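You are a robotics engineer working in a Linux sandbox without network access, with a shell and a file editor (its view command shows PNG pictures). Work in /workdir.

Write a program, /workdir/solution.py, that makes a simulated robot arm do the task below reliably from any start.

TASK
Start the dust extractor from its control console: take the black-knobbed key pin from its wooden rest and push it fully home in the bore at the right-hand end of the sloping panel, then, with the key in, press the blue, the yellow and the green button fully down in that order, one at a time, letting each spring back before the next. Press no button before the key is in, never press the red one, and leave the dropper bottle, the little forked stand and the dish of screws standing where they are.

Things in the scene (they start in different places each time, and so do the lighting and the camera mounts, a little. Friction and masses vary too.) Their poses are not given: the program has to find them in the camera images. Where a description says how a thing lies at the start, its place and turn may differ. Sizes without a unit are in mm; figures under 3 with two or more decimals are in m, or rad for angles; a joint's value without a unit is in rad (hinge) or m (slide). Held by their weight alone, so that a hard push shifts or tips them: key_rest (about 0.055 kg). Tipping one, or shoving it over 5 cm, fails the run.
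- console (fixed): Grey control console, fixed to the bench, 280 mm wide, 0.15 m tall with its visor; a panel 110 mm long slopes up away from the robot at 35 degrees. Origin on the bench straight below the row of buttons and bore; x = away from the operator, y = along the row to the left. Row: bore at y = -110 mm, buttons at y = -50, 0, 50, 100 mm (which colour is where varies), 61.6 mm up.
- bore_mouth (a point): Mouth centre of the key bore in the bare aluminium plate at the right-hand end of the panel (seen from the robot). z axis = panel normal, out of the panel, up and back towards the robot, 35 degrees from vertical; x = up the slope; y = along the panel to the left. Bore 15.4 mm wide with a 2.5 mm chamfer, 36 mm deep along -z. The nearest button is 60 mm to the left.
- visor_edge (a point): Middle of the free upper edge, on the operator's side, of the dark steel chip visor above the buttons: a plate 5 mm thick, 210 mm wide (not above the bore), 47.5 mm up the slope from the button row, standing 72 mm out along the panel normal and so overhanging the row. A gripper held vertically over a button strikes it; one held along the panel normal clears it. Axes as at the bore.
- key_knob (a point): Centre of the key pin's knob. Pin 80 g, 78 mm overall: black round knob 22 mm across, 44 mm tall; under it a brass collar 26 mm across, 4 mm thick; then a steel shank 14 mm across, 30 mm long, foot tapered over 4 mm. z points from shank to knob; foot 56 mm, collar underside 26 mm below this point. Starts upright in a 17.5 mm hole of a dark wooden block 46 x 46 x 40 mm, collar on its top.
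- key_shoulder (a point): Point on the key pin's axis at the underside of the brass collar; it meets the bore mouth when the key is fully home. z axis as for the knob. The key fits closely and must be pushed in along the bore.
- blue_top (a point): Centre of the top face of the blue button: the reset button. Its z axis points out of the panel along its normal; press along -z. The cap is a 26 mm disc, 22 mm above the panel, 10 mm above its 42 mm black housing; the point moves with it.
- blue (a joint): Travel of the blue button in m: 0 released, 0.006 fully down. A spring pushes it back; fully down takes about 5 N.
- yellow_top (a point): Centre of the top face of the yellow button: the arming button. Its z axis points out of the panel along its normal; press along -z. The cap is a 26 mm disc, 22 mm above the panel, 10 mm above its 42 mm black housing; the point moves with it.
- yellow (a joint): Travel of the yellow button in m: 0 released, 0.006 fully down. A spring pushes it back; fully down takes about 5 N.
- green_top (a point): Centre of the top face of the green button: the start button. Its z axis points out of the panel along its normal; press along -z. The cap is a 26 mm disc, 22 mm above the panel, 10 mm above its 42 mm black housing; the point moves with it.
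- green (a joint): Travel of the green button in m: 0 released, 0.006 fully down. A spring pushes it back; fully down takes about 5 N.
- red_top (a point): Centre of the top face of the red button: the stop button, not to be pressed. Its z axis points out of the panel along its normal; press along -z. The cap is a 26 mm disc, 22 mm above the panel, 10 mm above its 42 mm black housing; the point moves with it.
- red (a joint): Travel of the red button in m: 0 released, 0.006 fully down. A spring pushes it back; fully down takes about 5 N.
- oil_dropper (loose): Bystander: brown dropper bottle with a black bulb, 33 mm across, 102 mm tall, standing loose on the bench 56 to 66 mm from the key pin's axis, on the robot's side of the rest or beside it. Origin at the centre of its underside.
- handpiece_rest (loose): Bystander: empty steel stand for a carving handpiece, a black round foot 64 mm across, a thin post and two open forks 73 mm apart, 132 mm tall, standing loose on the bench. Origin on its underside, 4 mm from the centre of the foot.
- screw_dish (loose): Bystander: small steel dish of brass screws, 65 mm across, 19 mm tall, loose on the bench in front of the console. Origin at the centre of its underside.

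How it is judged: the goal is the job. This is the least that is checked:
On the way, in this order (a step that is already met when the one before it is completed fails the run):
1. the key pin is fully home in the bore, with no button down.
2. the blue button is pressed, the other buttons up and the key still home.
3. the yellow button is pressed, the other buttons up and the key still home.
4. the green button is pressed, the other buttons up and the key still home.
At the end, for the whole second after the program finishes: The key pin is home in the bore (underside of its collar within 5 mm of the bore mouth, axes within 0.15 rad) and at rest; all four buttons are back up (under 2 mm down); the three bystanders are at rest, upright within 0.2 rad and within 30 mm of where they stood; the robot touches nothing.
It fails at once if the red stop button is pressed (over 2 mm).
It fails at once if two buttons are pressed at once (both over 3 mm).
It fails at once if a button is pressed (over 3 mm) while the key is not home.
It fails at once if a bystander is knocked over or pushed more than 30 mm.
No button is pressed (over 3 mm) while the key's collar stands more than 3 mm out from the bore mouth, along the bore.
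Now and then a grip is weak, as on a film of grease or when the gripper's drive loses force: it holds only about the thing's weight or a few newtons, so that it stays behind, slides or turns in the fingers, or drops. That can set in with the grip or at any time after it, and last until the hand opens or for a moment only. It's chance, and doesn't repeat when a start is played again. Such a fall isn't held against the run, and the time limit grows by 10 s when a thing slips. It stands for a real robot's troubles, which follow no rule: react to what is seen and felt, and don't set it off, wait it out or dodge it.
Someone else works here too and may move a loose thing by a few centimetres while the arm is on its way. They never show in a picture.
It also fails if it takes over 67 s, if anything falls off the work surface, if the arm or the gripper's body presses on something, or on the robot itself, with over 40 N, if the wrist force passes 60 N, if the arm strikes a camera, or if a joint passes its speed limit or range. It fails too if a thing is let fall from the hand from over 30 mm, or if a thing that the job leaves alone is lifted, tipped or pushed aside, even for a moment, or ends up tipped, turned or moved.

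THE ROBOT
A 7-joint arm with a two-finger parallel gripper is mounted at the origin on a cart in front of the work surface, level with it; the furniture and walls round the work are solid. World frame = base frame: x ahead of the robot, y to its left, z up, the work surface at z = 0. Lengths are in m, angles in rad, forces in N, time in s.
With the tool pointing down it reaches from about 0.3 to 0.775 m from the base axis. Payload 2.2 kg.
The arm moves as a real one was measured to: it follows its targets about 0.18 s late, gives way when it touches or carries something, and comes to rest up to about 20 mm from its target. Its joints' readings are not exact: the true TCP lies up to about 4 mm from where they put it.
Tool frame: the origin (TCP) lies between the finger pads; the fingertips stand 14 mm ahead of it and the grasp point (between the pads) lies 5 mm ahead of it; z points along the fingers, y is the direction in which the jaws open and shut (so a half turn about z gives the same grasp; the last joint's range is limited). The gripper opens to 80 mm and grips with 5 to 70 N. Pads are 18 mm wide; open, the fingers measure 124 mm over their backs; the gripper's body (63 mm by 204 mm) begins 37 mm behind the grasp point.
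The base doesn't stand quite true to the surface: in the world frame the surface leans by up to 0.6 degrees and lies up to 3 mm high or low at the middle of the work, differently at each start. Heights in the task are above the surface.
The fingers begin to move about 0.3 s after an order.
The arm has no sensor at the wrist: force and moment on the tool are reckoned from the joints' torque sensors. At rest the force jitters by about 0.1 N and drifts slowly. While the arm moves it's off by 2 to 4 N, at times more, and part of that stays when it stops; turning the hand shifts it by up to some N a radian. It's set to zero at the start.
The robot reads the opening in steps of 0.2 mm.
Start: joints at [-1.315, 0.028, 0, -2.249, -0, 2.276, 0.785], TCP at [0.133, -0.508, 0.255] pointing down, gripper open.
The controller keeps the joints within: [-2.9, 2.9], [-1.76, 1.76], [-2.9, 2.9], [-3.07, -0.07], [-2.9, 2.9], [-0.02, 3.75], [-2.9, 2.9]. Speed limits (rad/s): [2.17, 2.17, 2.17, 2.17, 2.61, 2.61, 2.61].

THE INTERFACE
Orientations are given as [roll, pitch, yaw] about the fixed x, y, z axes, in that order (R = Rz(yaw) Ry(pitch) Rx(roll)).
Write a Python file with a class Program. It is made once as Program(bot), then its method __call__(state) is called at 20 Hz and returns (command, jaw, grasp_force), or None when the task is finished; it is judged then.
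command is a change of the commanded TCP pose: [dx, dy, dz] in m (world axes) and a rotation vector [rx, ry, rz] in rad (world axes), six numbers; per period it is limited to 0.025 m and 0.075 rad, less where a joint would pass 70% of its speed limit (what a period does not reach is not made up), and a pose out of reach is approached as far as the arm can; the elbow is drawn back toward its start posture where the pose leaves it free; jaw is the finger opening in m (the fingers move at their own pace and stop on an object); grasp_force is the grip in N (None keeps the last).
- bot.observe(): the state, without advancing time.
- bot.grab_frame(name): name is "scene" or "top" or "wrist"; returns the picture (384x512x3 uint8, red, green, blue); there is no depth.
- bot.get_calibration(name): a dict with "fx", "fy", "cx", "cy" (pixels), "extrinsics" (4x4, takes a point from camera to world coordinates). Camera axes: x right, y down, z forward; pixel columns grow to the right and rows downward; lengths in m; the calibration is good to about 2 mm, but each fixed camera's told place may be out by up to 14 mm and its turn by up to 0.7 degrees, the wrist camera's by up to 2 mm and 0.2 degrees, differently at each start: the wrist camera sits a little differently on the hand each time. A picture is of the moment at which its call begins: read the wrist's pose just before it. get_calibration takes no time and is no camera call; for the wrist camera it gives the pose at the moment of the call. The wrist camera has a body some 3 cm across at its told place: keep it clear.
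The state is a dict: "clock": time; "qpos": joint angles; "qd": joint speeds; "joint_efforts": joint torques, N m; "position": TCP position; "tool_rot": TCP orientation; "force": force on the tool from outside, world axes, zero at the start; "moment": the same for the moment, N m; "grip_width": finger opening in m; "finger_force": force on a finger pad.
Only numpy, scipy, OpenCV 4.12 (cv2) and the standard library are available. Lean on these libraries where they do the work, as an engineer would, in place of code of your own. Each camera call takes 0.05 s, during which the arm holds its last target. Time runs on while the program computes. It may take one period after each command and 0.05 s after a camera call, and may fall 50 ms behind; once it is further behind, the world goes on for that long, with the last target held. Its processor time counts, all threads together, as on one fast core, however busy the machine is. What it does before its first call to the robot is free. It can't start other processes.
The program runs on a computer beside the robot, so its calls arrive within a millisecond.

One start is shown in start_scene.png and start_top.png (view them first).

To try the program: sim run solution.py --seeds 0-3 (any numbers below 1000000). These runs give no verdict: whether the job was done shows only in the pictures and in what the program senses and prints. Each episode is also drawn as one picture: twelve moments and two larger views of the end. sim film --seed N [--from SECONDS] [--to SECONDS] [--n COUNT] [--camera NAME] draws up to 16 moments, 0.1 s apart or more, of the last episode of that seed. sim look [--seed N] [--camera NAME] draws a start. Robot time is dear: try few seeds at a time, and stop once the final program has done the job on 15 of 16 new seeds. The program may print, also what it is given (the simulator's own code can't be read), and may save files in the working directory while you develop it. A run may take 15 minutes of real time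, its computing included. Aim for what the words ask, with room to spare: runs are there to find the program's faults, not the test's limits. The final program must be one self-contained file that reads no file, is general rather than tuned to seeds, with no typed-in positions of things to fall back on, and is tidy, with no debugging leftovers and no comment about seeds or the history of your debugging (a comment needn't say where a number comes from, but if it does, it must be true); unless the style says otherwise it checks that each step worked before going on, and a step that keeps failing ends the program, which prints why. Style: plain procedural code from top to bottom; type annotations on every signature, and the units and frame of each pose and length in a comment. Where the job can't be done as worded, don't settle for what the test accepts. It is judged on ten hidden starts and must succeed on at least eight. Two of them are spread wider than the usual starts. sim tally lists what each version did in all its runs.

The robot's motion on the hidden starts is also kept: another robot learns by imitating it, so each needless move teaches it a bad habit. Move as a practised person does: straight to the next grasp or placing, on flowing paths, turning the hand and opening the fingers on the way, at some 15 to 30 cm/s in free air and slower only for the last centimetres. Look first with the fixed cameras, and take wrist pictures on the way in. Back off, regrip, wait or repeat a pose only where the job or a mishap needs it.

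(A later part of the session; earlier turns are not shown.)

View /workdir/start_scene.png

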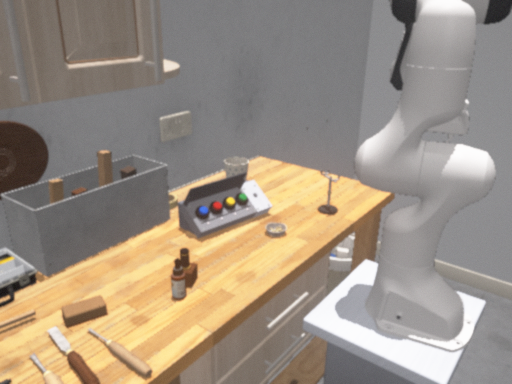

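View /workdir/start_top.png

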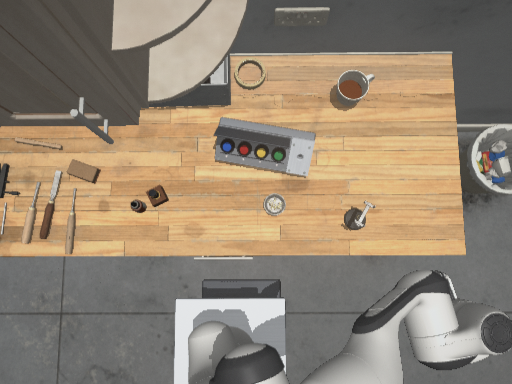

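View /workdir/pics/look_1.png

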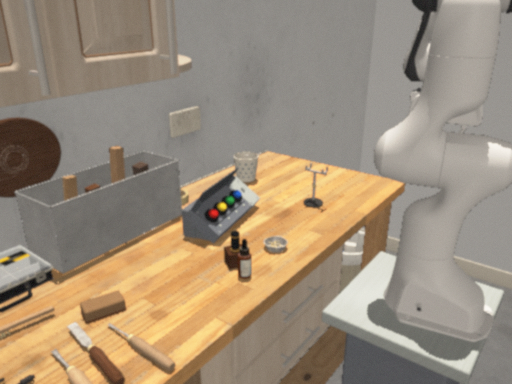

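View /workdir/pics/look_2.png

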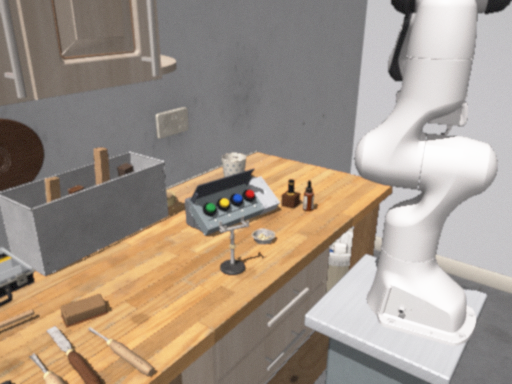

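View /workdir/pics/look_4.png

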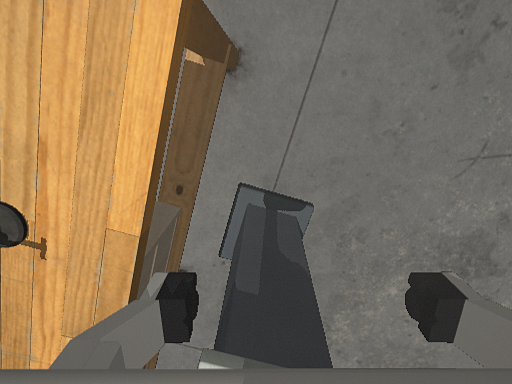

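```bash
cd /workdir; mkdir -p data; cat > grab.py <<'E'
import numpy as np, pickle, os, time
class Program:
    def __init__(s,bot):
        d={'state':bot.observe()}
        for n in ('top','scene','wrist'):
            d[n]=(bot.grab_frame(n),bot.get_calibration(n))
        k=len([f for f in os.listdir('/workdir/data') if f.startswith('start')])
        pickle.dump(d,open('/workdir/data/start%02d_%d.pkl'%(k,os.getpid()),'wb'))
        print(k,os.getpid())
        if k==0:
            np.set_printoptions(precision=4,suppress=True)
            print(d['state']); 
            for n in ('top','scene','wrist'): print(n,d[n][1])
    def __call__(s,st): return None
E
time sim run grab.py --seeds 0-15; ls data pics
```

```text
seed 0: ran (1.45 s)
  peaks (forces smoothed over 0.04 s; joint_speed as a share of its limit): {'wrist_N': 0.07, 'joint_speed': 0.0}
  printed:
    3 951
seed 1: ran (1.45 s)
  peaks (forces smoothed over 0.04 s; joint_speed as a share of its limit): {'wrist_N': 0.06, 'joint_speed': 0.0}
  printed:
    2 956
seed 2: ran (1.45 s)
  peaks (forces smoothed over 0.04 s; joint_speed as a share of its limit): {'wrist_N': 0.04, 'joint_speed': 0.0}
  printed:
    1 952
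seed 3: ran (1.45 s)
  peaks (forces smoothed over 0.04 s; joint_speed as a share of its limit): {'wrist_N': 0.09, 'joint_speed': 0.0}
  printed:
    0 954
    {'clock': 0.0, 'qpos': array([-1.3151,  0.0276,  0.0001, -2.2526,  0.    ,  2.2766,  0.7854]), 'qd': array([ 0.0002,  0.0008, -0.0005, -0.0021, -0.0003, -0.0011,  0.0001]), 'joint_efforts': array([ -0.2966, -29.4275,  -0.2665,  21.4787,   0.4803,   2.4396,
             0.0307]), 'position': array([ 0.1325, -0.5065,  0.2531]), 'tool_rot': array([-3.1416,  0.0036, -1.315 ]), 'force': array([0., 0., 0.]), 'moment': array([-0.0024, -0.0033, -0.0051]), 'finger_force': 0.0, 'grip_width': 0.08058499999999999}
    top {'fx': 473.18289276489634, 'fy': 473.18289276489634, 'cx': 253.43142828628885, 'cy': 184.75958918508326, 'extrinsics': array([[-0.0121, -0.9879,  0.1548,  0.262 ],
           [-0.9999,  0.0124,  0.0011, -0.0716],
           [-0.003 , -0.1548, -0.9879,  1.426 ],
           [ 0.    ,  0.    ,  0.    ,  1.    ]])}
    scene {'fx': 451.1539992606651, 'fy': 451.1539992606651, 'cx': 252.2031454568984, 'cy': 196.1057587485673, 'extrinsics': array([[-0.7937, -0.2455,  0.5566, -0.2261],
           [-0.6082,  0.3022, -0.734 ,  0.8741],
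           [ 0.0119, -0.9211, -0.3892,  0.6085],
           [ 0.    ,  0.    ,  0.    ,  1.    ]])}
    wrist {'fx': 286.78406112449284, 'fy': 286.78406112449284, 'cx': 257.37457920827745, 'cy': 189.8081457110573, 'extrinsics': array([[-0.9677, -0.2386, -0.0817,  0.1674],
           [-0.2522,  0.914 ,  0.3178, -0.5708],
           [-0.0012,  0.3281, -0.9446,  0.3322],
           [ 0.    ,  0.    ,  0.    ,  1.    ]])}
seed 4: ran (1.45 s)
  peaks (forces smoothed over 0.04 s; joint_speed as a share of its limit): {'wrist_N': 0.04, 'joint_speed': 0.0}
  printed:
    4 983
seed 5: ran (1.45 s)
  peaks (forces smoothed over 0.04 s; joint_speed as a share of its limit): {'wrist_N': 0.05, 'joint_speed': 0.0}
  printed:
    6 986
seed 6: ran (1.45 s)
  peaks (forces smoothed over 0.04 s; joint_speed as a share of its limit): {'wrist_N': 0.07, 'joint_speed': 0.0}
  printed:
    5 989
seed 7: ran (1.45 s)
  peaks (forces smoothed over 0.04 s; joint_speed as a share of its limit): {'wrist_N': 0.06, 'joint_speed': 0.0}
  printed:
    7 992
seed 8: ran (1.45 s)
  peaks (forces smoothed over 0.04 s; joint_speed as a share of its limit): {'wrist_N': 0.05, 'joint_speed': 0.0}
  printed:
    8 1015
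seed 9: ran (1.45 s)
  peaks (forces smoothed over 0.04 s; joint_speed as a share of its limit): {'wrist_N': 0.06, 'joint_speed': 0.0}
  printed:
    9 1018
seed 10: ran (1.45 s)
  peaks (forces smoothed over 0.04 s; joint_speed as a share of its limit): {'wrist_N': 0.05, 'joint_speed': 0.0}
  printed:
    10 1021
seed 11: ran (1.45 s)
  peaks (forces smoothed over 0.04 s; joint_speed as a share of its limit): {'wrist_N': 0.07, 'joint_speed': 0.0}
  printed:
    11 1029
seed 12: ran (1.45 s)
  peaks (forces smoothed over 0.04 s; joint_speed as a share of its limit): {'wrist_N': 0.06, 'joint_speed': 0.0}
  printed:
    12 1047
seed 13: ran (1.45 s)
  peaks (forces smoothed over 0.04 s; joint_speed as a share of its limit): {'wrist_N': 0.05, 'joint_speed': 0.0}
  printed:
    14 1050
seed 14: ran (1.45 s)
  peaks (forces smoothed over 0.04 s; joint_speed as a share of its limit): {'wrist_N': 0.06, 'joint_speed': 0.0}
  printed:
    13 1053
seed 15: ran (1.45 s)
  peaks (forces smoothed over 0.04 s; joint_speed as a share of its limit): {'wrist_N': 0.04, 'joint_speed': 0.0}
  printed:
    15 1056
16 run
data:
start00_954.pkl
start01_952.pkl
start02_956.pkl
start03_951.pkl
start04_983.pkl
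start05_989.pkl
start06_986.pkl
start07_992.pkl
start08_1015.pkl
start09_1018.pkl
start10_1021.pkl
start11_1029.pkl
start12_1047.pkl
start13_1053.pkl
start14_1050.pkl
start15_1056.pkl

pics:
look_1.png
look_2.png
look_3.png
look_4.png

real	0m16.383s
user	0m0.021s
sys	0m0.005s
```

```bash
cd /workdir/data; i=0; for p in 951 956 952 954 983 986 989 992 1015 1018 1021 1029 1047 1050 1053 1056; do mv start*_$p.pkl s$i.pkl; i=$((i+1)); done; cd ..; cat > mont.py <<'E'
import pickle,cv2,numpy as np
for name,(x0,x1,y0,y1) in {'top':(80,420,70,270),'scene':(110,400,130,320)}.items():
  for h in (0,1):
    ims=[]
    for i in range(h*8,h*8+8):
        d=pickle.load(open(f'data/s{i}.pkl','rb'))
        im=cv2.resize(d[name][0][y0:y1,x0:x1,::-1],None,fx=2.4,fy=2.4,interpolation=cv2.INTER_CUBIC)
        cv2.putText(im,str(i),(5,25),0,1,(0,0,255),2);ims.append(im)
    cv2.imwrite(f'pics/m_{name}{h}.png',np.vstack([np.hstack(ims[k:k+2]) for k in range(0,8,2)]))
from scipy.spatial.transform import Rotation as R
np.set_printoptions(precision=4,suppress=True)
for i in range(4):
    d=pickle.load(open(f'data/s{i}.pkl','rb'));s=d['state']
    T=np.eye(4);T[:3,:3]=R.from_euler('xyz',s['tool_rot']).as_matrix();T[:3,3]=s['position']
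    print(np.linalg.inv(T)@d['wrist'][1]['extrinsics'],[d['wrist'][1][k] for k in('fx','cx','cy')])
E
python3 mont.py
```

View /workdir/pics/m_top0.png

View /workdir/pics/m_top1.png

View /workdir/pics/m_scene0.png

```text
[[-0.0008 -0.9458 -0.3247  0.0708]
 [ 1.     -0.0004 -0.0014 -0.0175]
 [ 0.0012 -0.3247  0.9458 -0.0793]
 [ 0.      0.      0.      1.    ]] [286.78406112449284, 257.37457920827745, 189.8081457110573]
[[-0.0008 -0.9458 -0.3247  0.0708]
 [ 1.     -0.0004 -0.0014 -0.0175]
 [ 0.0012 -0.3247  0.9458 -0.0793]
 [ 0.      0.      0.      1.    ]] [286.78406112449284, 257.37457920827745, 189.8081457110573]
[[-0.0008 -0.9458 -0.3247  0.0708]
 [ 1.     -0.0004 -0.0014 -0.0175]
 [ 0.0012 -0.3247  0.9458 -0.0793]
 [ 0.      0.      0.      1.    ]] [286.78406112449284, 257.37457920827745, 189.8081457110573]
[[-0.0008 -0.9458 -0.3247  0.0708]
 [ 1.     -0.0004 -0.0014 -0.0175]
 [ 0.0012 -0.3247  0.9458 -0.0793]
 [ 0.      0.      0.      1.    ]] [286.78406112449284, 257.37457920827745, 189.8081457110573]
```

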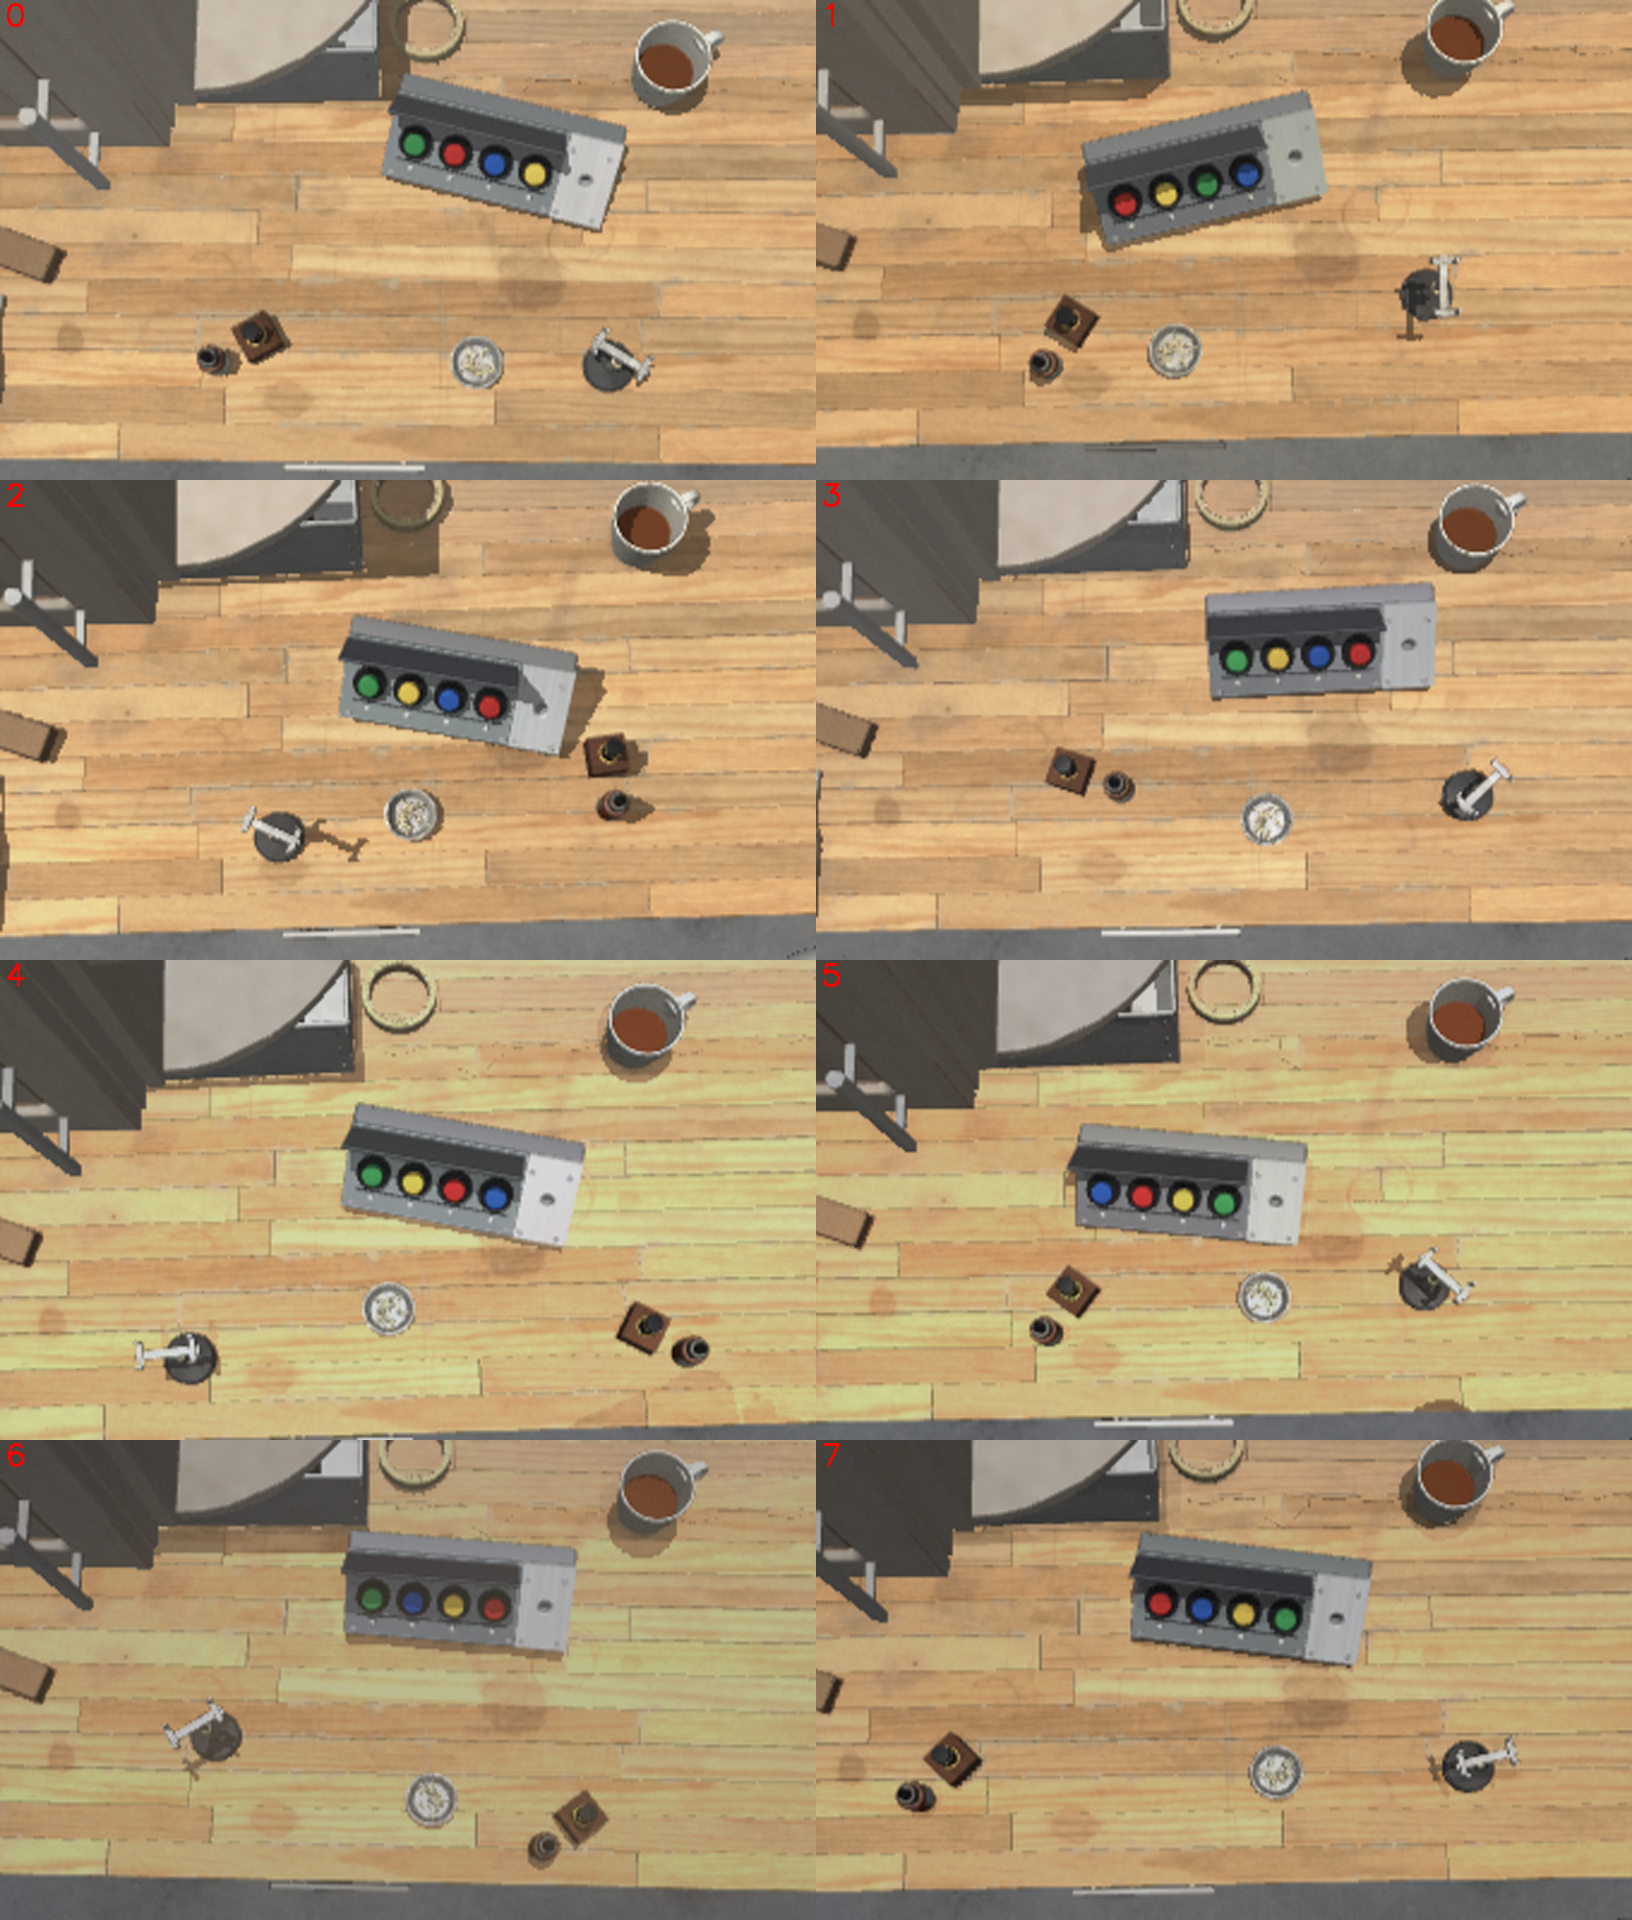

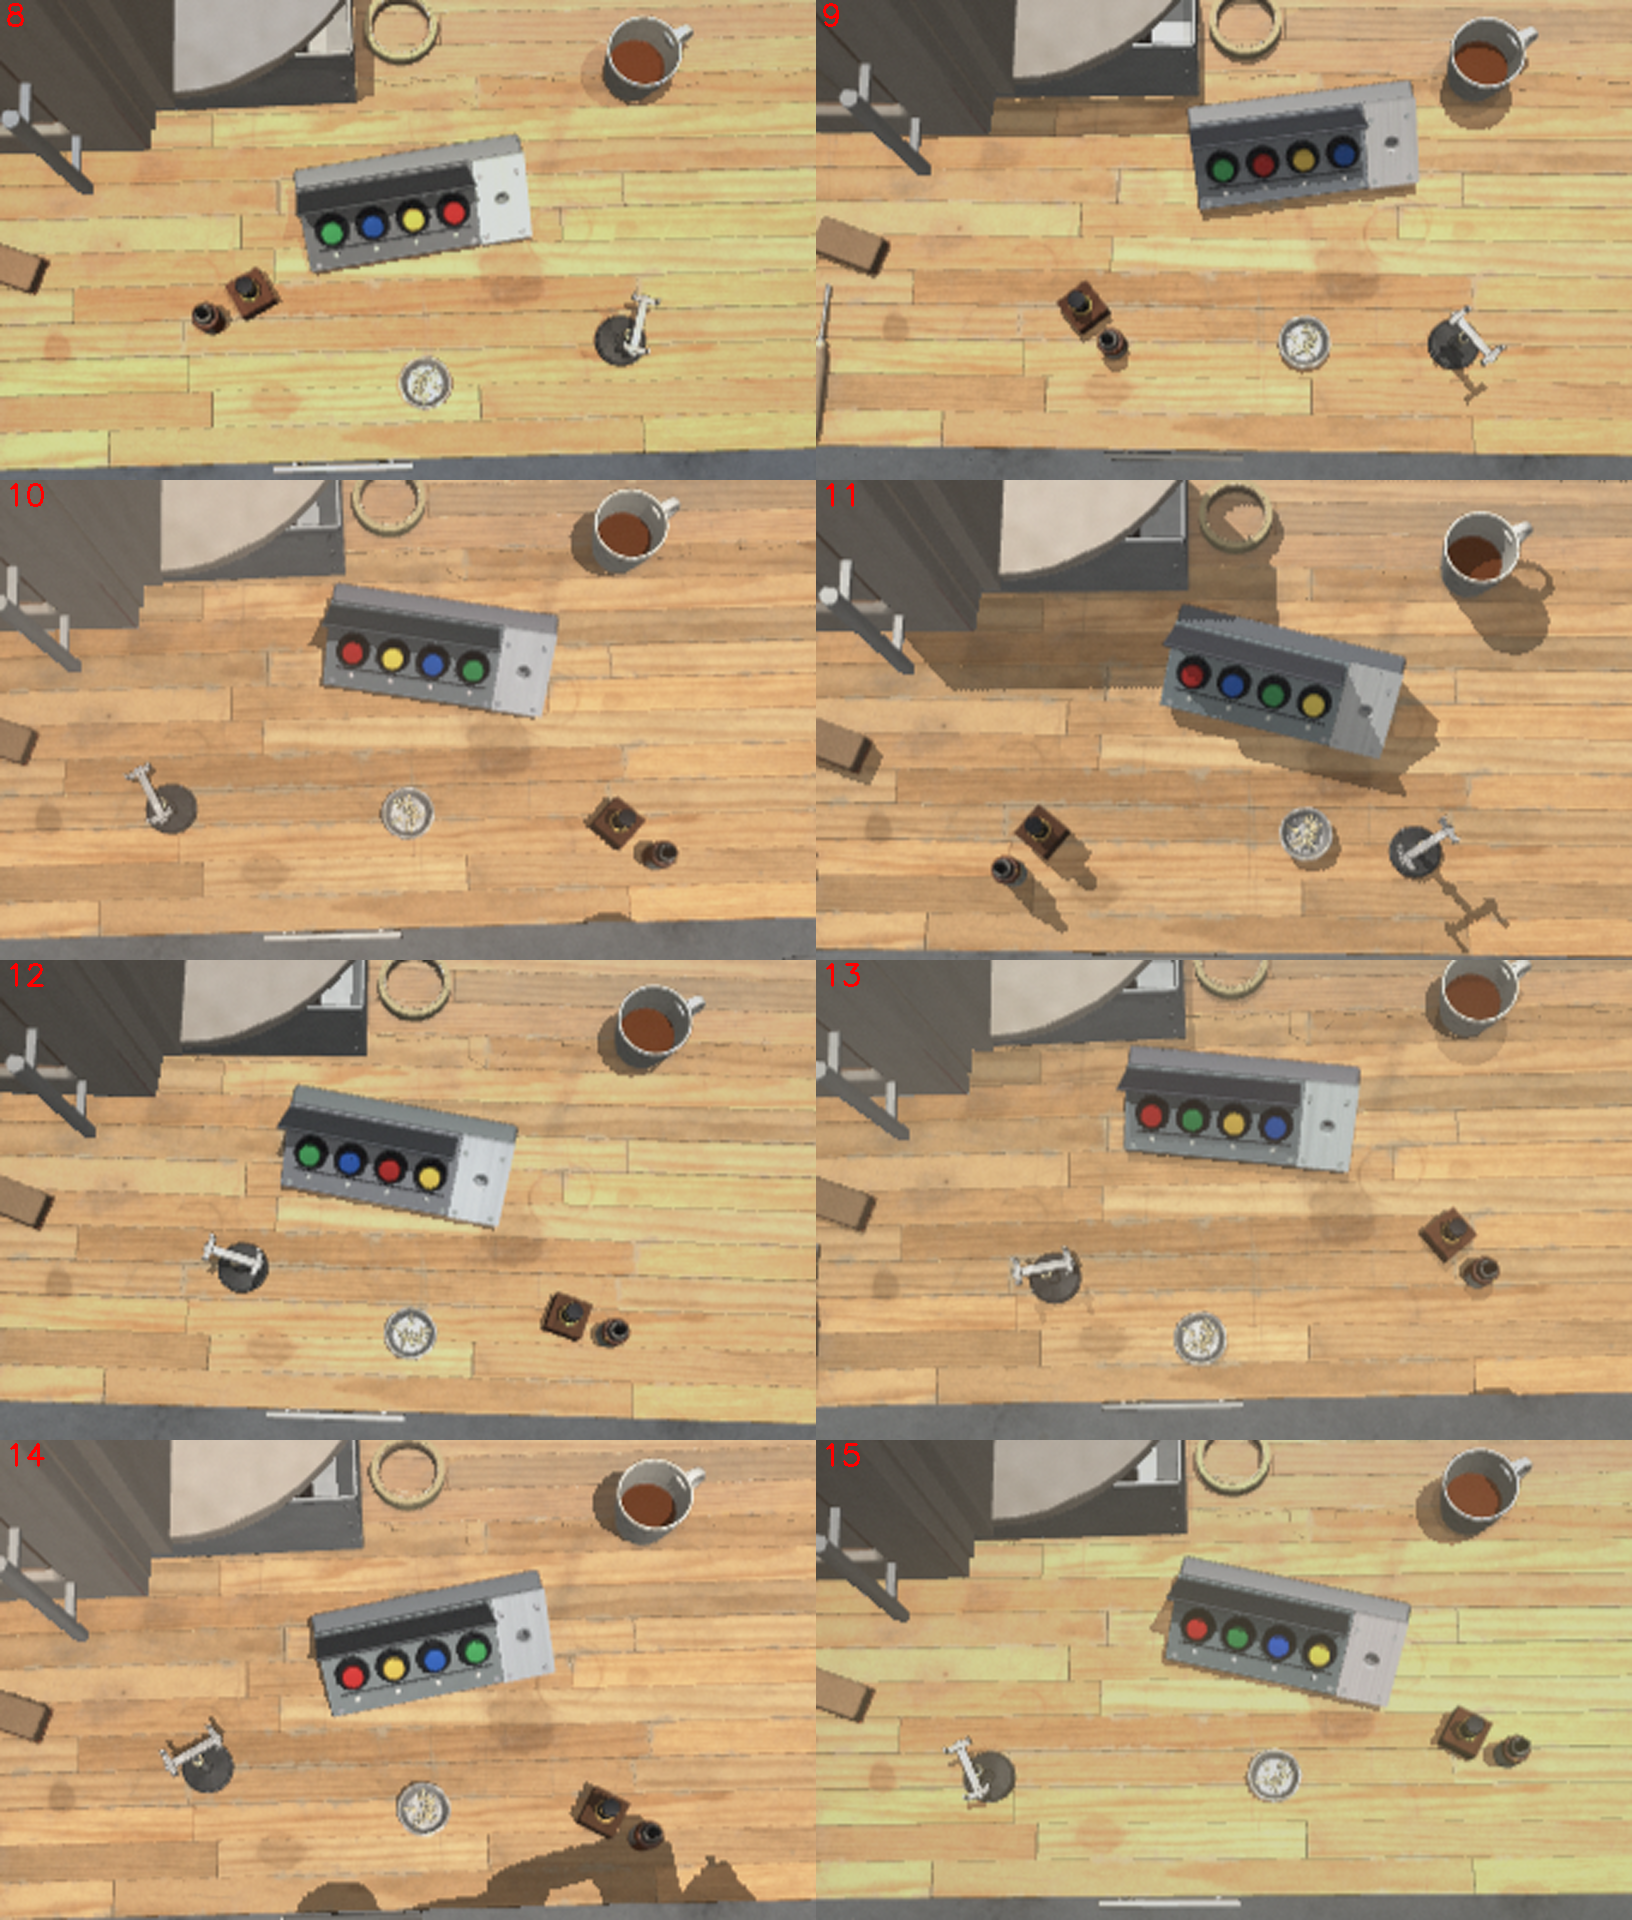

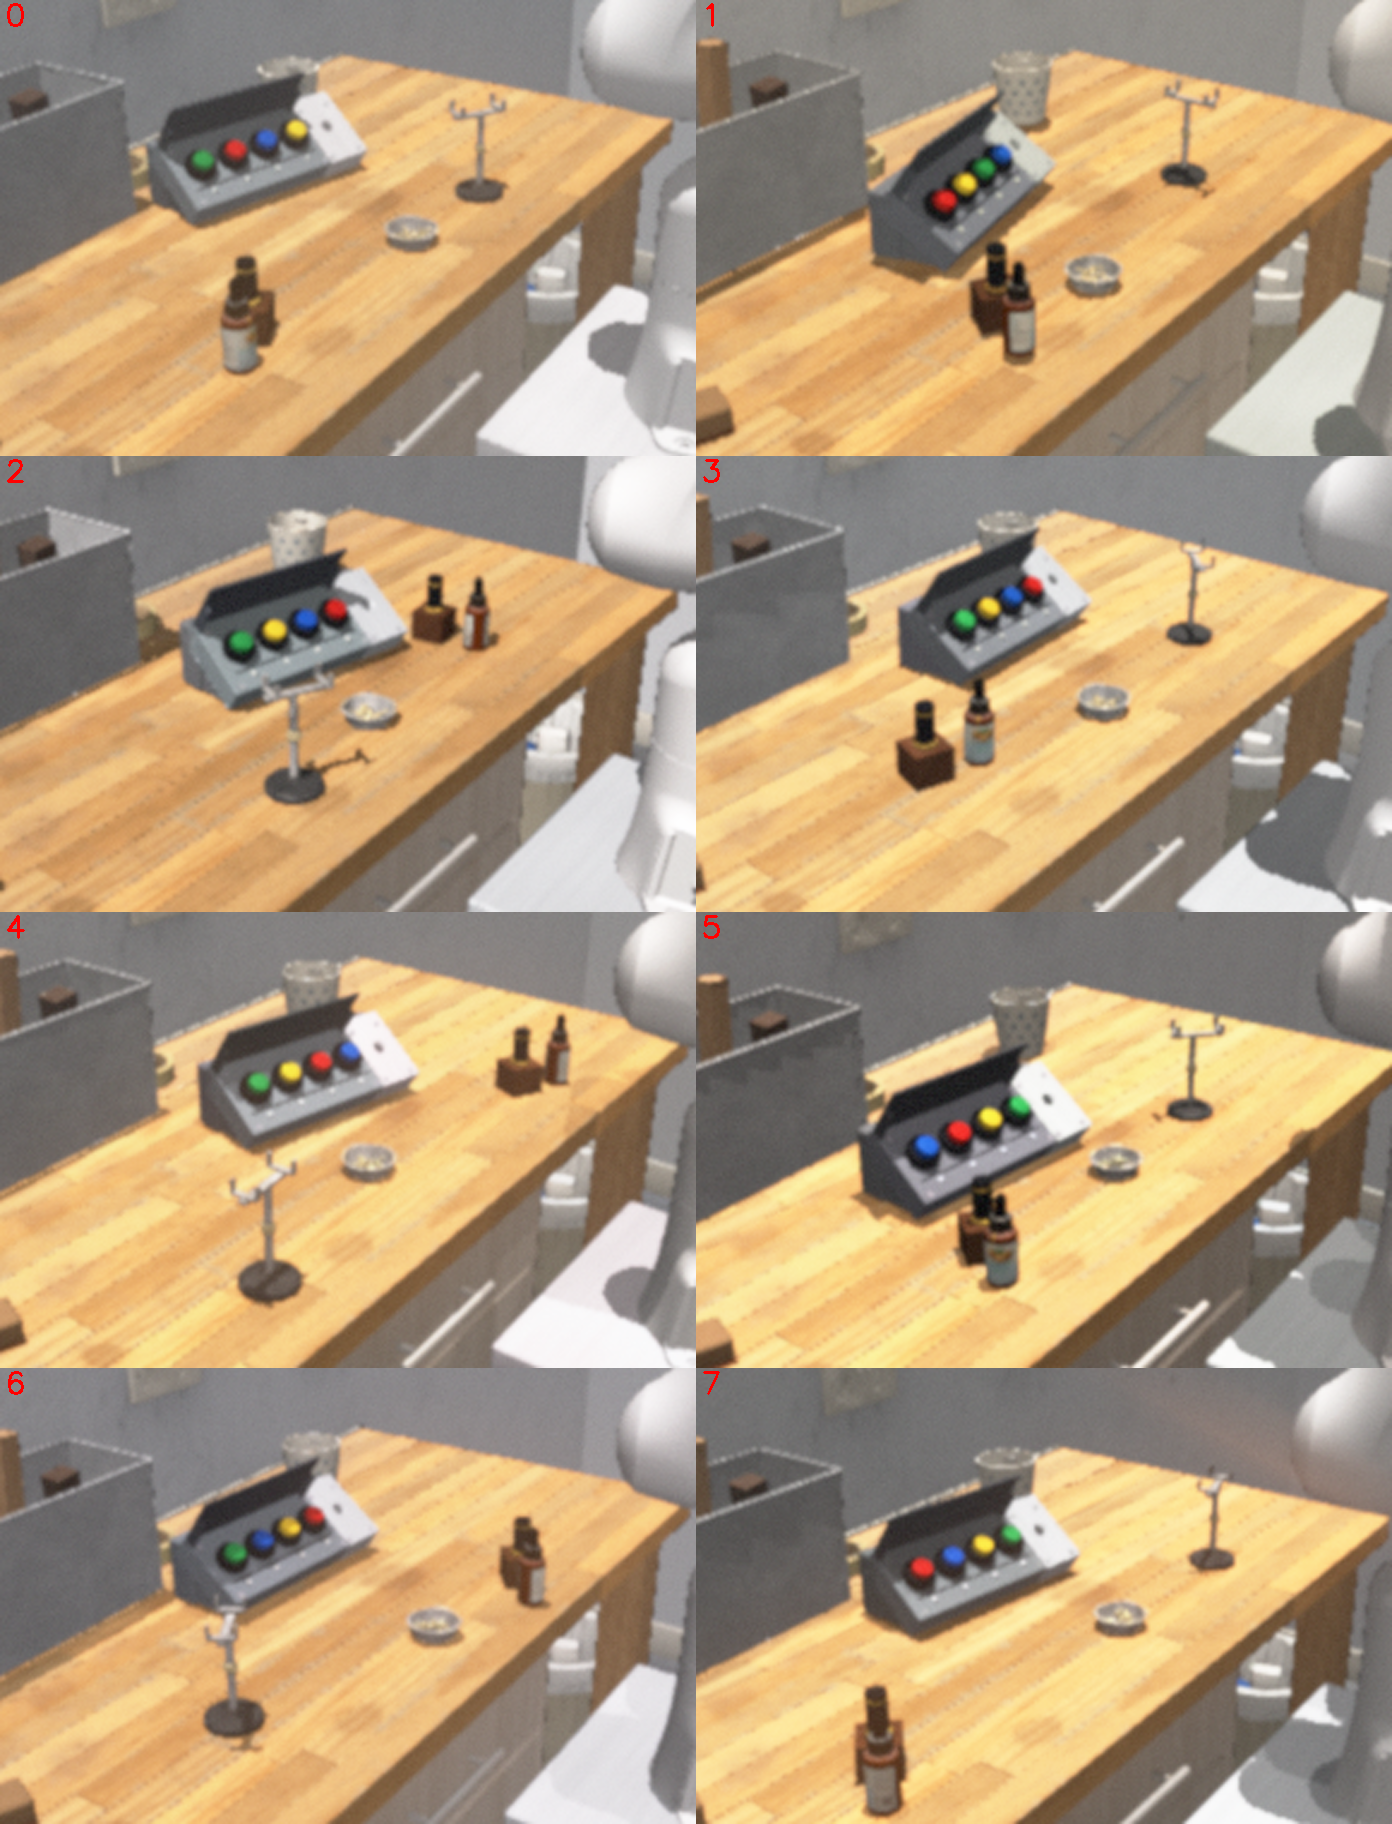

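```bash
cd /workdir; cat > m2.py <<'E'
import pickle,cv2,numpy as np
P=[(260,336),(1072,322),(608,755),(1070,770),(644,1328),(1073,1290),(581,1818),(953,1758),(252,292),(1083,307),(615,822),(1042,832),(567,1316),(1447,1233),(603,1810),(1465,1732)]
ims=[]
for i,(u,v) in enumerate(P):
    d=pickle.load(open(f'data/s{i}.pkl','rb'));im=d['top'][0]
    u=int(80+(u%816)/2.4);v=int(70+(v%480)/2.4)
    c=im[v-22:v+38,u-30:u+30]
    ims.append(cv2.resize(c[...,::-1],None,fx=7,fy=7,interpolation=cv2.INTER_NEAREST))
    yy,xx=np.mgrid[:384,:512];r=np.hypot(xx-u,yy-v)
    print(i,u,v,'block',np.median(im[(r>5.5)&(r<7.5)],0),'knob',np.percentile(im[r<4],30,axis=0),'wood',np.median(im[(r>14)&(r<40)],0))
cv2.imwrite('pics/m.png',np.vstack([np.hstack(ims[k:k+4]) for k in range(0,16,4)]))
E
python3 m2.py
```

View /workdir/pics/m.png

```text
0 188 210 block [82.  57.5 47. ] knob [48.  38.2 30.2] wood [202. 162. 116.]
1 186 204 block [84. 58. 42.] knob [44.  42.  36.2] wood [193. 152. 107.]
2 333 184 block [91.  62.  46.5] knob [43.  43.  40.2] wood [205. 169. 120.]
3 185 190 block [100.   69.   54.5] knob [54.2 47.2 34.2] wood [209. 166. 120.]
4 348 223 block [106.5  72.   54. ] knob [42.8 40.  36.4] wood [207. 178. 125.]
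5 187 207 block [103.  70.  51.] knob [63.  61.2 45.2] wood [205. 171. 120.]
6 322 227 block [103.  77.  57.] knob [75.  69.  51.2] wood [184. 156. 112.]
7 137 202 block [88. 59. 45.] knob [46.  39.2 33.2] wood [188. 149. 105.]
8 185 191 block [113.  72.  53.] knob [52.  45.8 31.4] wood [210. 175. 120.]
9 191 197 block [94.5 62.  48. ] knob [53.6 46.8 36.2] wood [215. 174. 122.]
10 336 212 block [100.   69.5  53. ] knob [64.  54.4 40.2] wood [214. 169. 121.]
11 174 216 block [90.  62.5 47. ] knob [41. 40. 33.] wood [190. 151. 107.]
12 316 218 block [100.5  71.   53. ] knob [59.  54.8 43. ] wood [215. 173. 123.]
13 342 183 block [109.5  81.5  64. ] knob [83.2 67.8 51. ] wood [213. 173. 124.]
14 331 224 block [97. 68. 50.] knob [53.6 50.  40.6] wood [206. 159. 112.]
15 350 191 block [119.5  89.   66. ] knob [78.2 71.2 52.2] wood [210. 196. 137.]
```

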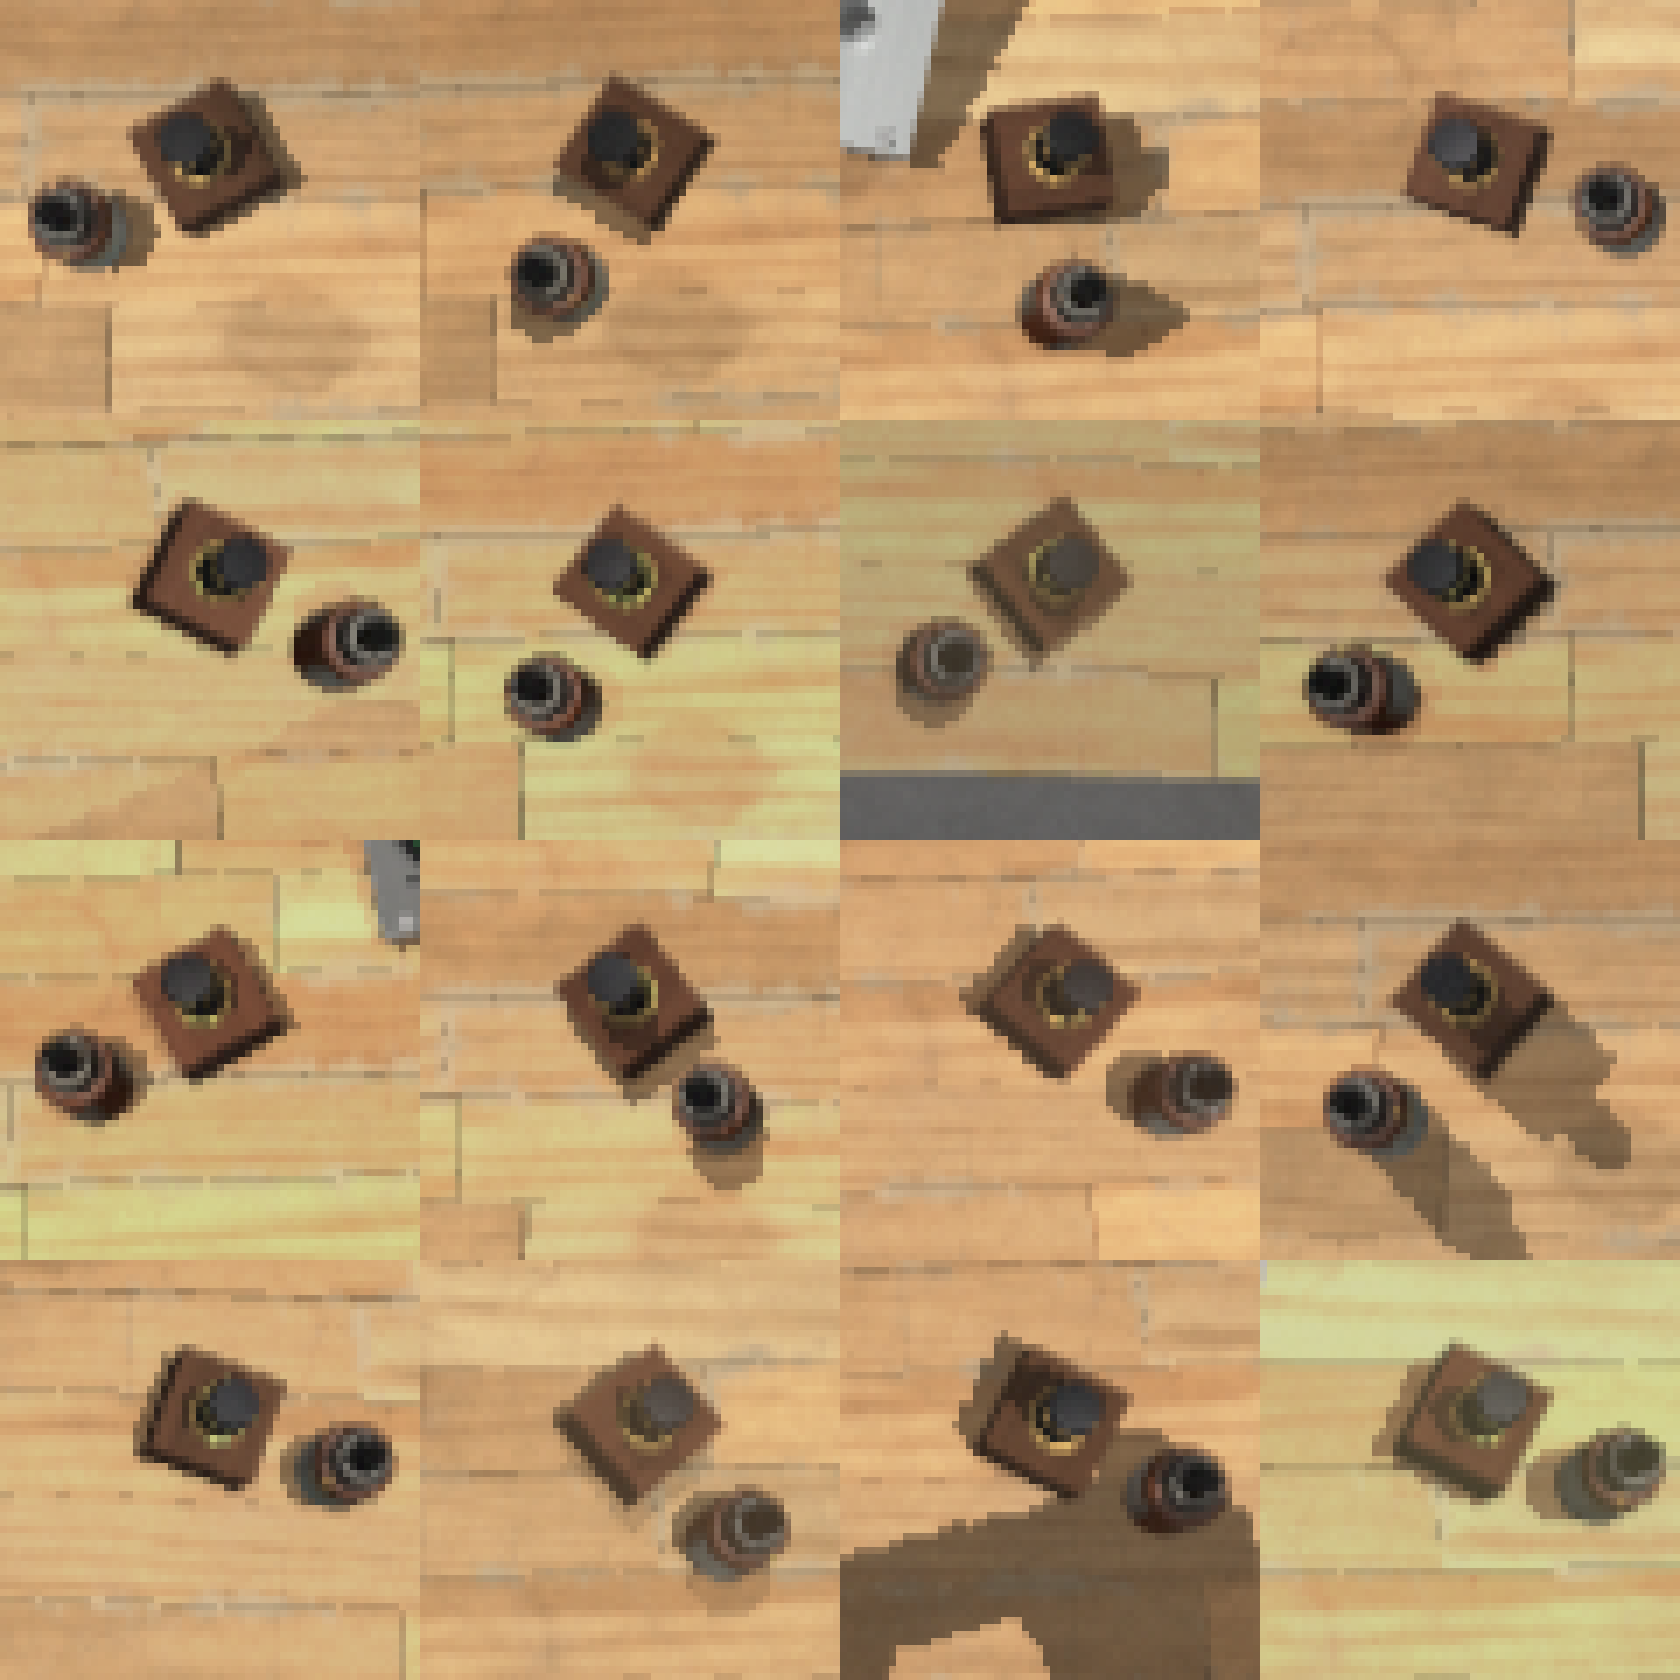

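```bash
cd /workdir; cat > vis0.py <<'E'
import numpy as np, cv2, itertools
from scipy.spatial.transform import Rotation as Rot
from collections import namedtuple
View=namedtuple('View','img K R c')
def mkview(img,cal):
    E=np.asarray(cal['extrinsics']);return View(img,np.array([[cal['fx'],0,cal['cx']],[0,cal['fy'],cal['cy']],[0,0,1]]),E[:3,:3],E[:3,3])
def project(v,p):
    q=(p-v.c)@v.R@v.K.T;return q[...,:2]/q[...,2:]
def onplane(v,px,z):
    d=v.R@np.linalg.solve(v.K,[px[0],px[1],1]);return v.c+d*(z-v.c[2])/d[2]
def plan(v,centre,half,step):
    n=int(half/step)*2+1;o=centre-np.array([1,1,0])*step*(n//2)
    H=v.K@v.R.T@np.column_stack([[step,0,0],[0,step,0],o-v.c])
    return cv2.warpPerspective(v.img,H,(n,n),flags=cv2.INTER_LINEAR|cv2.WARP_INVERSE_MAP),o
def peaks(s,n,r):
    ys,xs=np.nonzero(s==cv2.dilate(s,np.ones((r,r),np.uint8)));o=np.argsort(-s[ys,xs])[:n];return np.column_stack([xs[o],ys[o]]),s[ys[o],xs[o]]
TINT={'blue':(-.6,-.2,.8),'yellow':(.45,.35,-.8),'green':(-.6,.8,-.2),'red':(.8,-.45,-.35)}
def console(v):
    im,o=plan(v,np.array([.5,0,.0796]),.45,.003);im=im.astype(np.float32)
    r=np.hypot(*np.mgrid[-7:8,-7:8])*3;a=(r<10)*1.;b=((r>15)&(r<21))*1.
    k=(a/a.sum()-b/b.sum()).astype(np.float32)
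    f=cv2.filter2D(im,-1,k);C=[]
    for n,t in TINT.items():
        p,s=peaks(f@np.float32(t),5,9);C.append([(o[:2]+.003*q,w) for q,w in zip(p,s)])
    best=None
    for c in itertools.product(*C):
        P=np.array([x[0] for x in c]);rank=np.argsort(np.argsort(P[:,1]));y=rank*.05-.05
        d=(y-y.mean())@P;d/=np.linalg.norm(d)+1e-9;m=P.mean(0)-d*y.mean();e=np.abs(P-m-np.outer(y,d)).max()
        if best is None or e<best[0]:best=(e,m,np.arctan2(-d[0],d[1]),y,[round(float(x[1])) for x in c])
    e,m,yaw,y,s=best
    return np.r_[m+.022*np.sin(.611)*np.array([np.cos(yaw),np.sin(yaw)]),0],yaw,y,e,s
A=np.linspace(0,2*np.pi,24,endpoint=False)
def circ(r,z):return np.column_stack([r*np.cos(A),r*np.sin(A),np.full(24,z)])
def cyl(r,a,b,r2=None):return np.vstack([circ(r,a),circ(r if r2 is None else r2,b)])
def keyparts(yaw):
    sq=np.array([[1,1,0],[1,-1,0],[-1,-1,0],[-1,1,0]])*.023@Rot.from_euler('z',yaw).as_matrix().T
    return [(np.vstack([sq,sq+[0,0,.04]]),(50,35,30)),(sq+[0,0,.04],(105,65,50)),(cyl(.013,.04,.044),(140,120,55)),(cyl(.011,.044,.088),(25,25,25)),(circ(.011,.088),(55,55,55))]
DROP=[(cyl(.0165,0,.055),(70,55,50)),(cyl(.0165,.055,.066,.009),(100,50,35)),(cyl(.011,.066,.078),(75,72,70)),(cyl(.007,.078,.102),(22,22,22))]
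def feat(im):
    return (im.astype(np.float32)@np.float32([[.33,2,0],[.33,-2,1],[.33,0,-1]]))
def match(v,parts,p,rad):
    px=[project(v,q+p) for q,_ in parts];al=np.vstack(px);m=max(2,.12*np.ptp(al,axis=0).min())
    lo=np.floor(al.min(0)-m).astype(int);hi=np.ceil(al.max(0)+m).astype(int);w,h=hi-lo
    t=np.full((h*2,w*2,3),(205,165,118),np.uint8)
    for q,(_,c) in zip(px,parts):cv2.fillConvexPoly(t,cv2.convexHull(np.int32(((q-lo)*2+.5)*16)),c,shift=4)
    t=cv2.resize(t,(w,h),interpolation=cv2.INTER_AREA)
    a=np.maximum(lo-rad,0);b=hi+rad;roi=v.img[a[1]:b[1],a[0]:b[0]]
    if roi.shape[0]<h or roi.shape[1]<w:return np.zeros((1,1),np.float32),np.zeros(2)
    return cv2.matchTemplate(feat(roi),feat(t),cv2.TM_CCOEFF_NORMED),a-lo
def shifted(v,p,sh,z=.05):
    q=p+[0,0,z];return onplane(v,project(v,q)+sh,q[2])-[0,0,z]
def findkey(v):
    p=np.array([.45,0,0.]);s,o=match(v,keyparts(.4),p,140);res=[]
    for q in peaks(s,12,9)[0]:
        c=shifted(v,p,q+o);b=(-1,)
        for yaw in np.arange(6)*np.pi/12:
            s2,o2=match(v,keyparts(yaw),c,4);_,mx,_,l=cv2.minMaxLoc(s2)
            if mx>b[0]:b=(mx,shifted(v,c,o2+l),yaw)
        res.append(b)
    res.sort(key=lambda b:-b[0]);return res
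def finddrop(v,k):
    s,o=match(v,DROP,k,32);res=[]
    for q,w in zip(*peaks(s,8,5)):
        c=shifted(v,k,q+o)
        if .04<np.linalg.norm(c-k)<.09:res.append((w,c))
    return res
if __name__=='__main__':
    import pickle,time
    np.set_printoptions(precision=3,suppress=True)
    for i in range(16):
        d=pickle.load(open(f'data/s{i}.pkl','rb'));v=mkview(*d['top']);t=time.process_time()
        c=console(v);r=findkey(v);dr=finddrop(v,r[0][1])
        print(i,c[0],round(c[1],2),c[2],round(c[3],4),c[4],'| key',r[0][1],np.array([x[0] for x in r[:3]]),'drop',dr[0][1]-r[0][1],np.array([x[0] for x in dr[:2]]),round(time.process_time()-t,3))
E
python3 vis0.py
```

```text
0 [ 0.647 -0.148  0.   ] -0.24 [ 0.   -0.05  0.1   0.05] 0.0014 [77, 87, 52, 98] | key [0.433 0.142 0.   ] [0.796 0.568 0.533] drop [-0.032  0.054  0.   ] [0.806 0.536] 0.242
1 [ 0.574 -0.027  0.   ] 0.22 [-0.05  0.05  0.    0.1 ] 0.0012 [65, 80, 45, 86] | key [0.409 0.141 0.   ] [0.849 0.613 0.513] drop [-0.054  0.028  0.   ] [0.833 0.481] 0.103
2 [ 0.564 -0.104  0.   ] -0.21 [ 0.    0.05  0.1  -0.05] 0.0012 [78, 91, 50, 96] | key [ 0.485 -0.3    0.   ] [0.808 0.622 0.516] drop [-0.063 -0.002  0.   ] [0.763 0.345] 0.1
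3 [ 0.607 -0.175  0.   ] 0.04 [ 0.    0.05  0.1  -0.05] 0.0013 [70, 86, 59, 93] | key [0.466 0.132 0.   ] [0.907 0.611 0.551] drop [-0.021 -0.059  0.   ] [0.844 0.267] 0.099
4 [ 0.556 -0.12   0.   ] -0.22 [-0.05  0.05  0.1   0.  ] 0.0012 [84, 89, 55, 106] | key [ 0.377 -0.34   0.   ] [0.843 0.53  0.526] drop [-0.03  -0.052  0.   ] [0.889 0.186] 0.102
5 [ 0.541 -0.01   0.   ] -0.1 [ 0.1   0.   -0.05  0.05] 0.0012 [84, 87, 60, 104] | key [0.43  0.132 0.   ] [0.781 0.615 0.605] drop [-0.052  0.032  0.   ] [0.849 0.138] 0.1
6 [ 0.621 -0.116  0.   ] -0.06 [ 0.05  0.    0.1  -0.05] 0.0013 [47, 57, 32, 56] | key [ 0.357 -0.281  0.   ] [0.759 0.595 0.574] drop [-0.039  0.046  0.   ] [0.84] 0.102
7 [ 0.606 -0.103  0.   ] -0.15 [ 0.05  0.   -0.05  0.1 ] 0.0009 [73, 80, 51, 92] | key [0.429 0.251 0.   ] [0.824 0.559 0.552] drop [-0.045  0.041  0.   ] [0.833 0.396] 0.103
8 [ 0.57  -0.075  0.   ] 0.16 [ 0.05 -0.05  0.1   0.  ] 0.0009 [75, 63, 62, 40] | key [0.483 0.126 0.   ] [0.756 0.58  0.566] drop [-0.034  0.053  0.   ] [0.814 0.14 ] 0.103
9 [ 0.65  -0.128  0.   ] 0.14 [-0.05  0.05  0.1   0.  ] 0.0012 [46, 34, 39, 37] | key [0.461 0.144 0.   ] [0.768 0.661 0.564] drop [-0.047 -0.04   0.   ] [0.761 0.157] 0.1
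10 [ 0.601 -0.106  0.   ] -0.16 [ 0.    0.05 -0.05  0.1 ] 0.0012 [76, 84, 47, 85] | key [ 0.396 -0.325  0.   ] [0.819 0.632 0.602] drop [-0.046 -0.05   0.   ] [0.797 0.34 ] 0.1
11 [ 0.569 -0.111  0.   ] -0.24 [ 0.05 -0.05  0.    0.1 ] 0.0014 [57, 65, 35, 70] | key [0.399 0.171 0.   ] [0.795 0.602 0.567] drop [-0.052  0.035  0.   ] [0.804 0.482] 0.101
12 [ 0.575 -0.03   0.   ] -0.18 [ 0.05 -0.05  0.1   0.  ] 0.0012 [78, 90, 55, 89] | key [ 0.396 -0.25   0.   ] [0.869 0.584 0.573] drop [-0.022 -0.055  0.   ] [0.835 0.267] 0.102
13 [ 0.627 -0.054  0.   ] -0.12 [-0.05  0.    0.05  0.1 ] 0.0014 [64, 71, 41, 75] | key [ 0.484 -0.312  0.   ] [0.802 0.57  0.56 ] drop [-0.051 -0.038  0.   ] [0.793 0.297] 0.1
14 [ 0.574 -0.069  0.   ] 0.21 [ 0.    0.05 -0.05  0.1 ] 0.0012 [89, 92, 63, 117] | key [ 0.384 -0.271  0.   ] [0.7   0.667 0.537] drop [-0.035 -0.05   0.   ] [0.69  0.409] 0.101
15 [ 0.575 -0.11   0.   ] -0.24 [ 0.   -0.05  0.05  0.1 ] 0.0012 [81, 77, 45, 84] | key [ 0.465 -0.331  0.   ] [0.738 0.558 0.538] drop [-0.024 -0.056  0.   ] [0.754 0.15 ] 0.103
```

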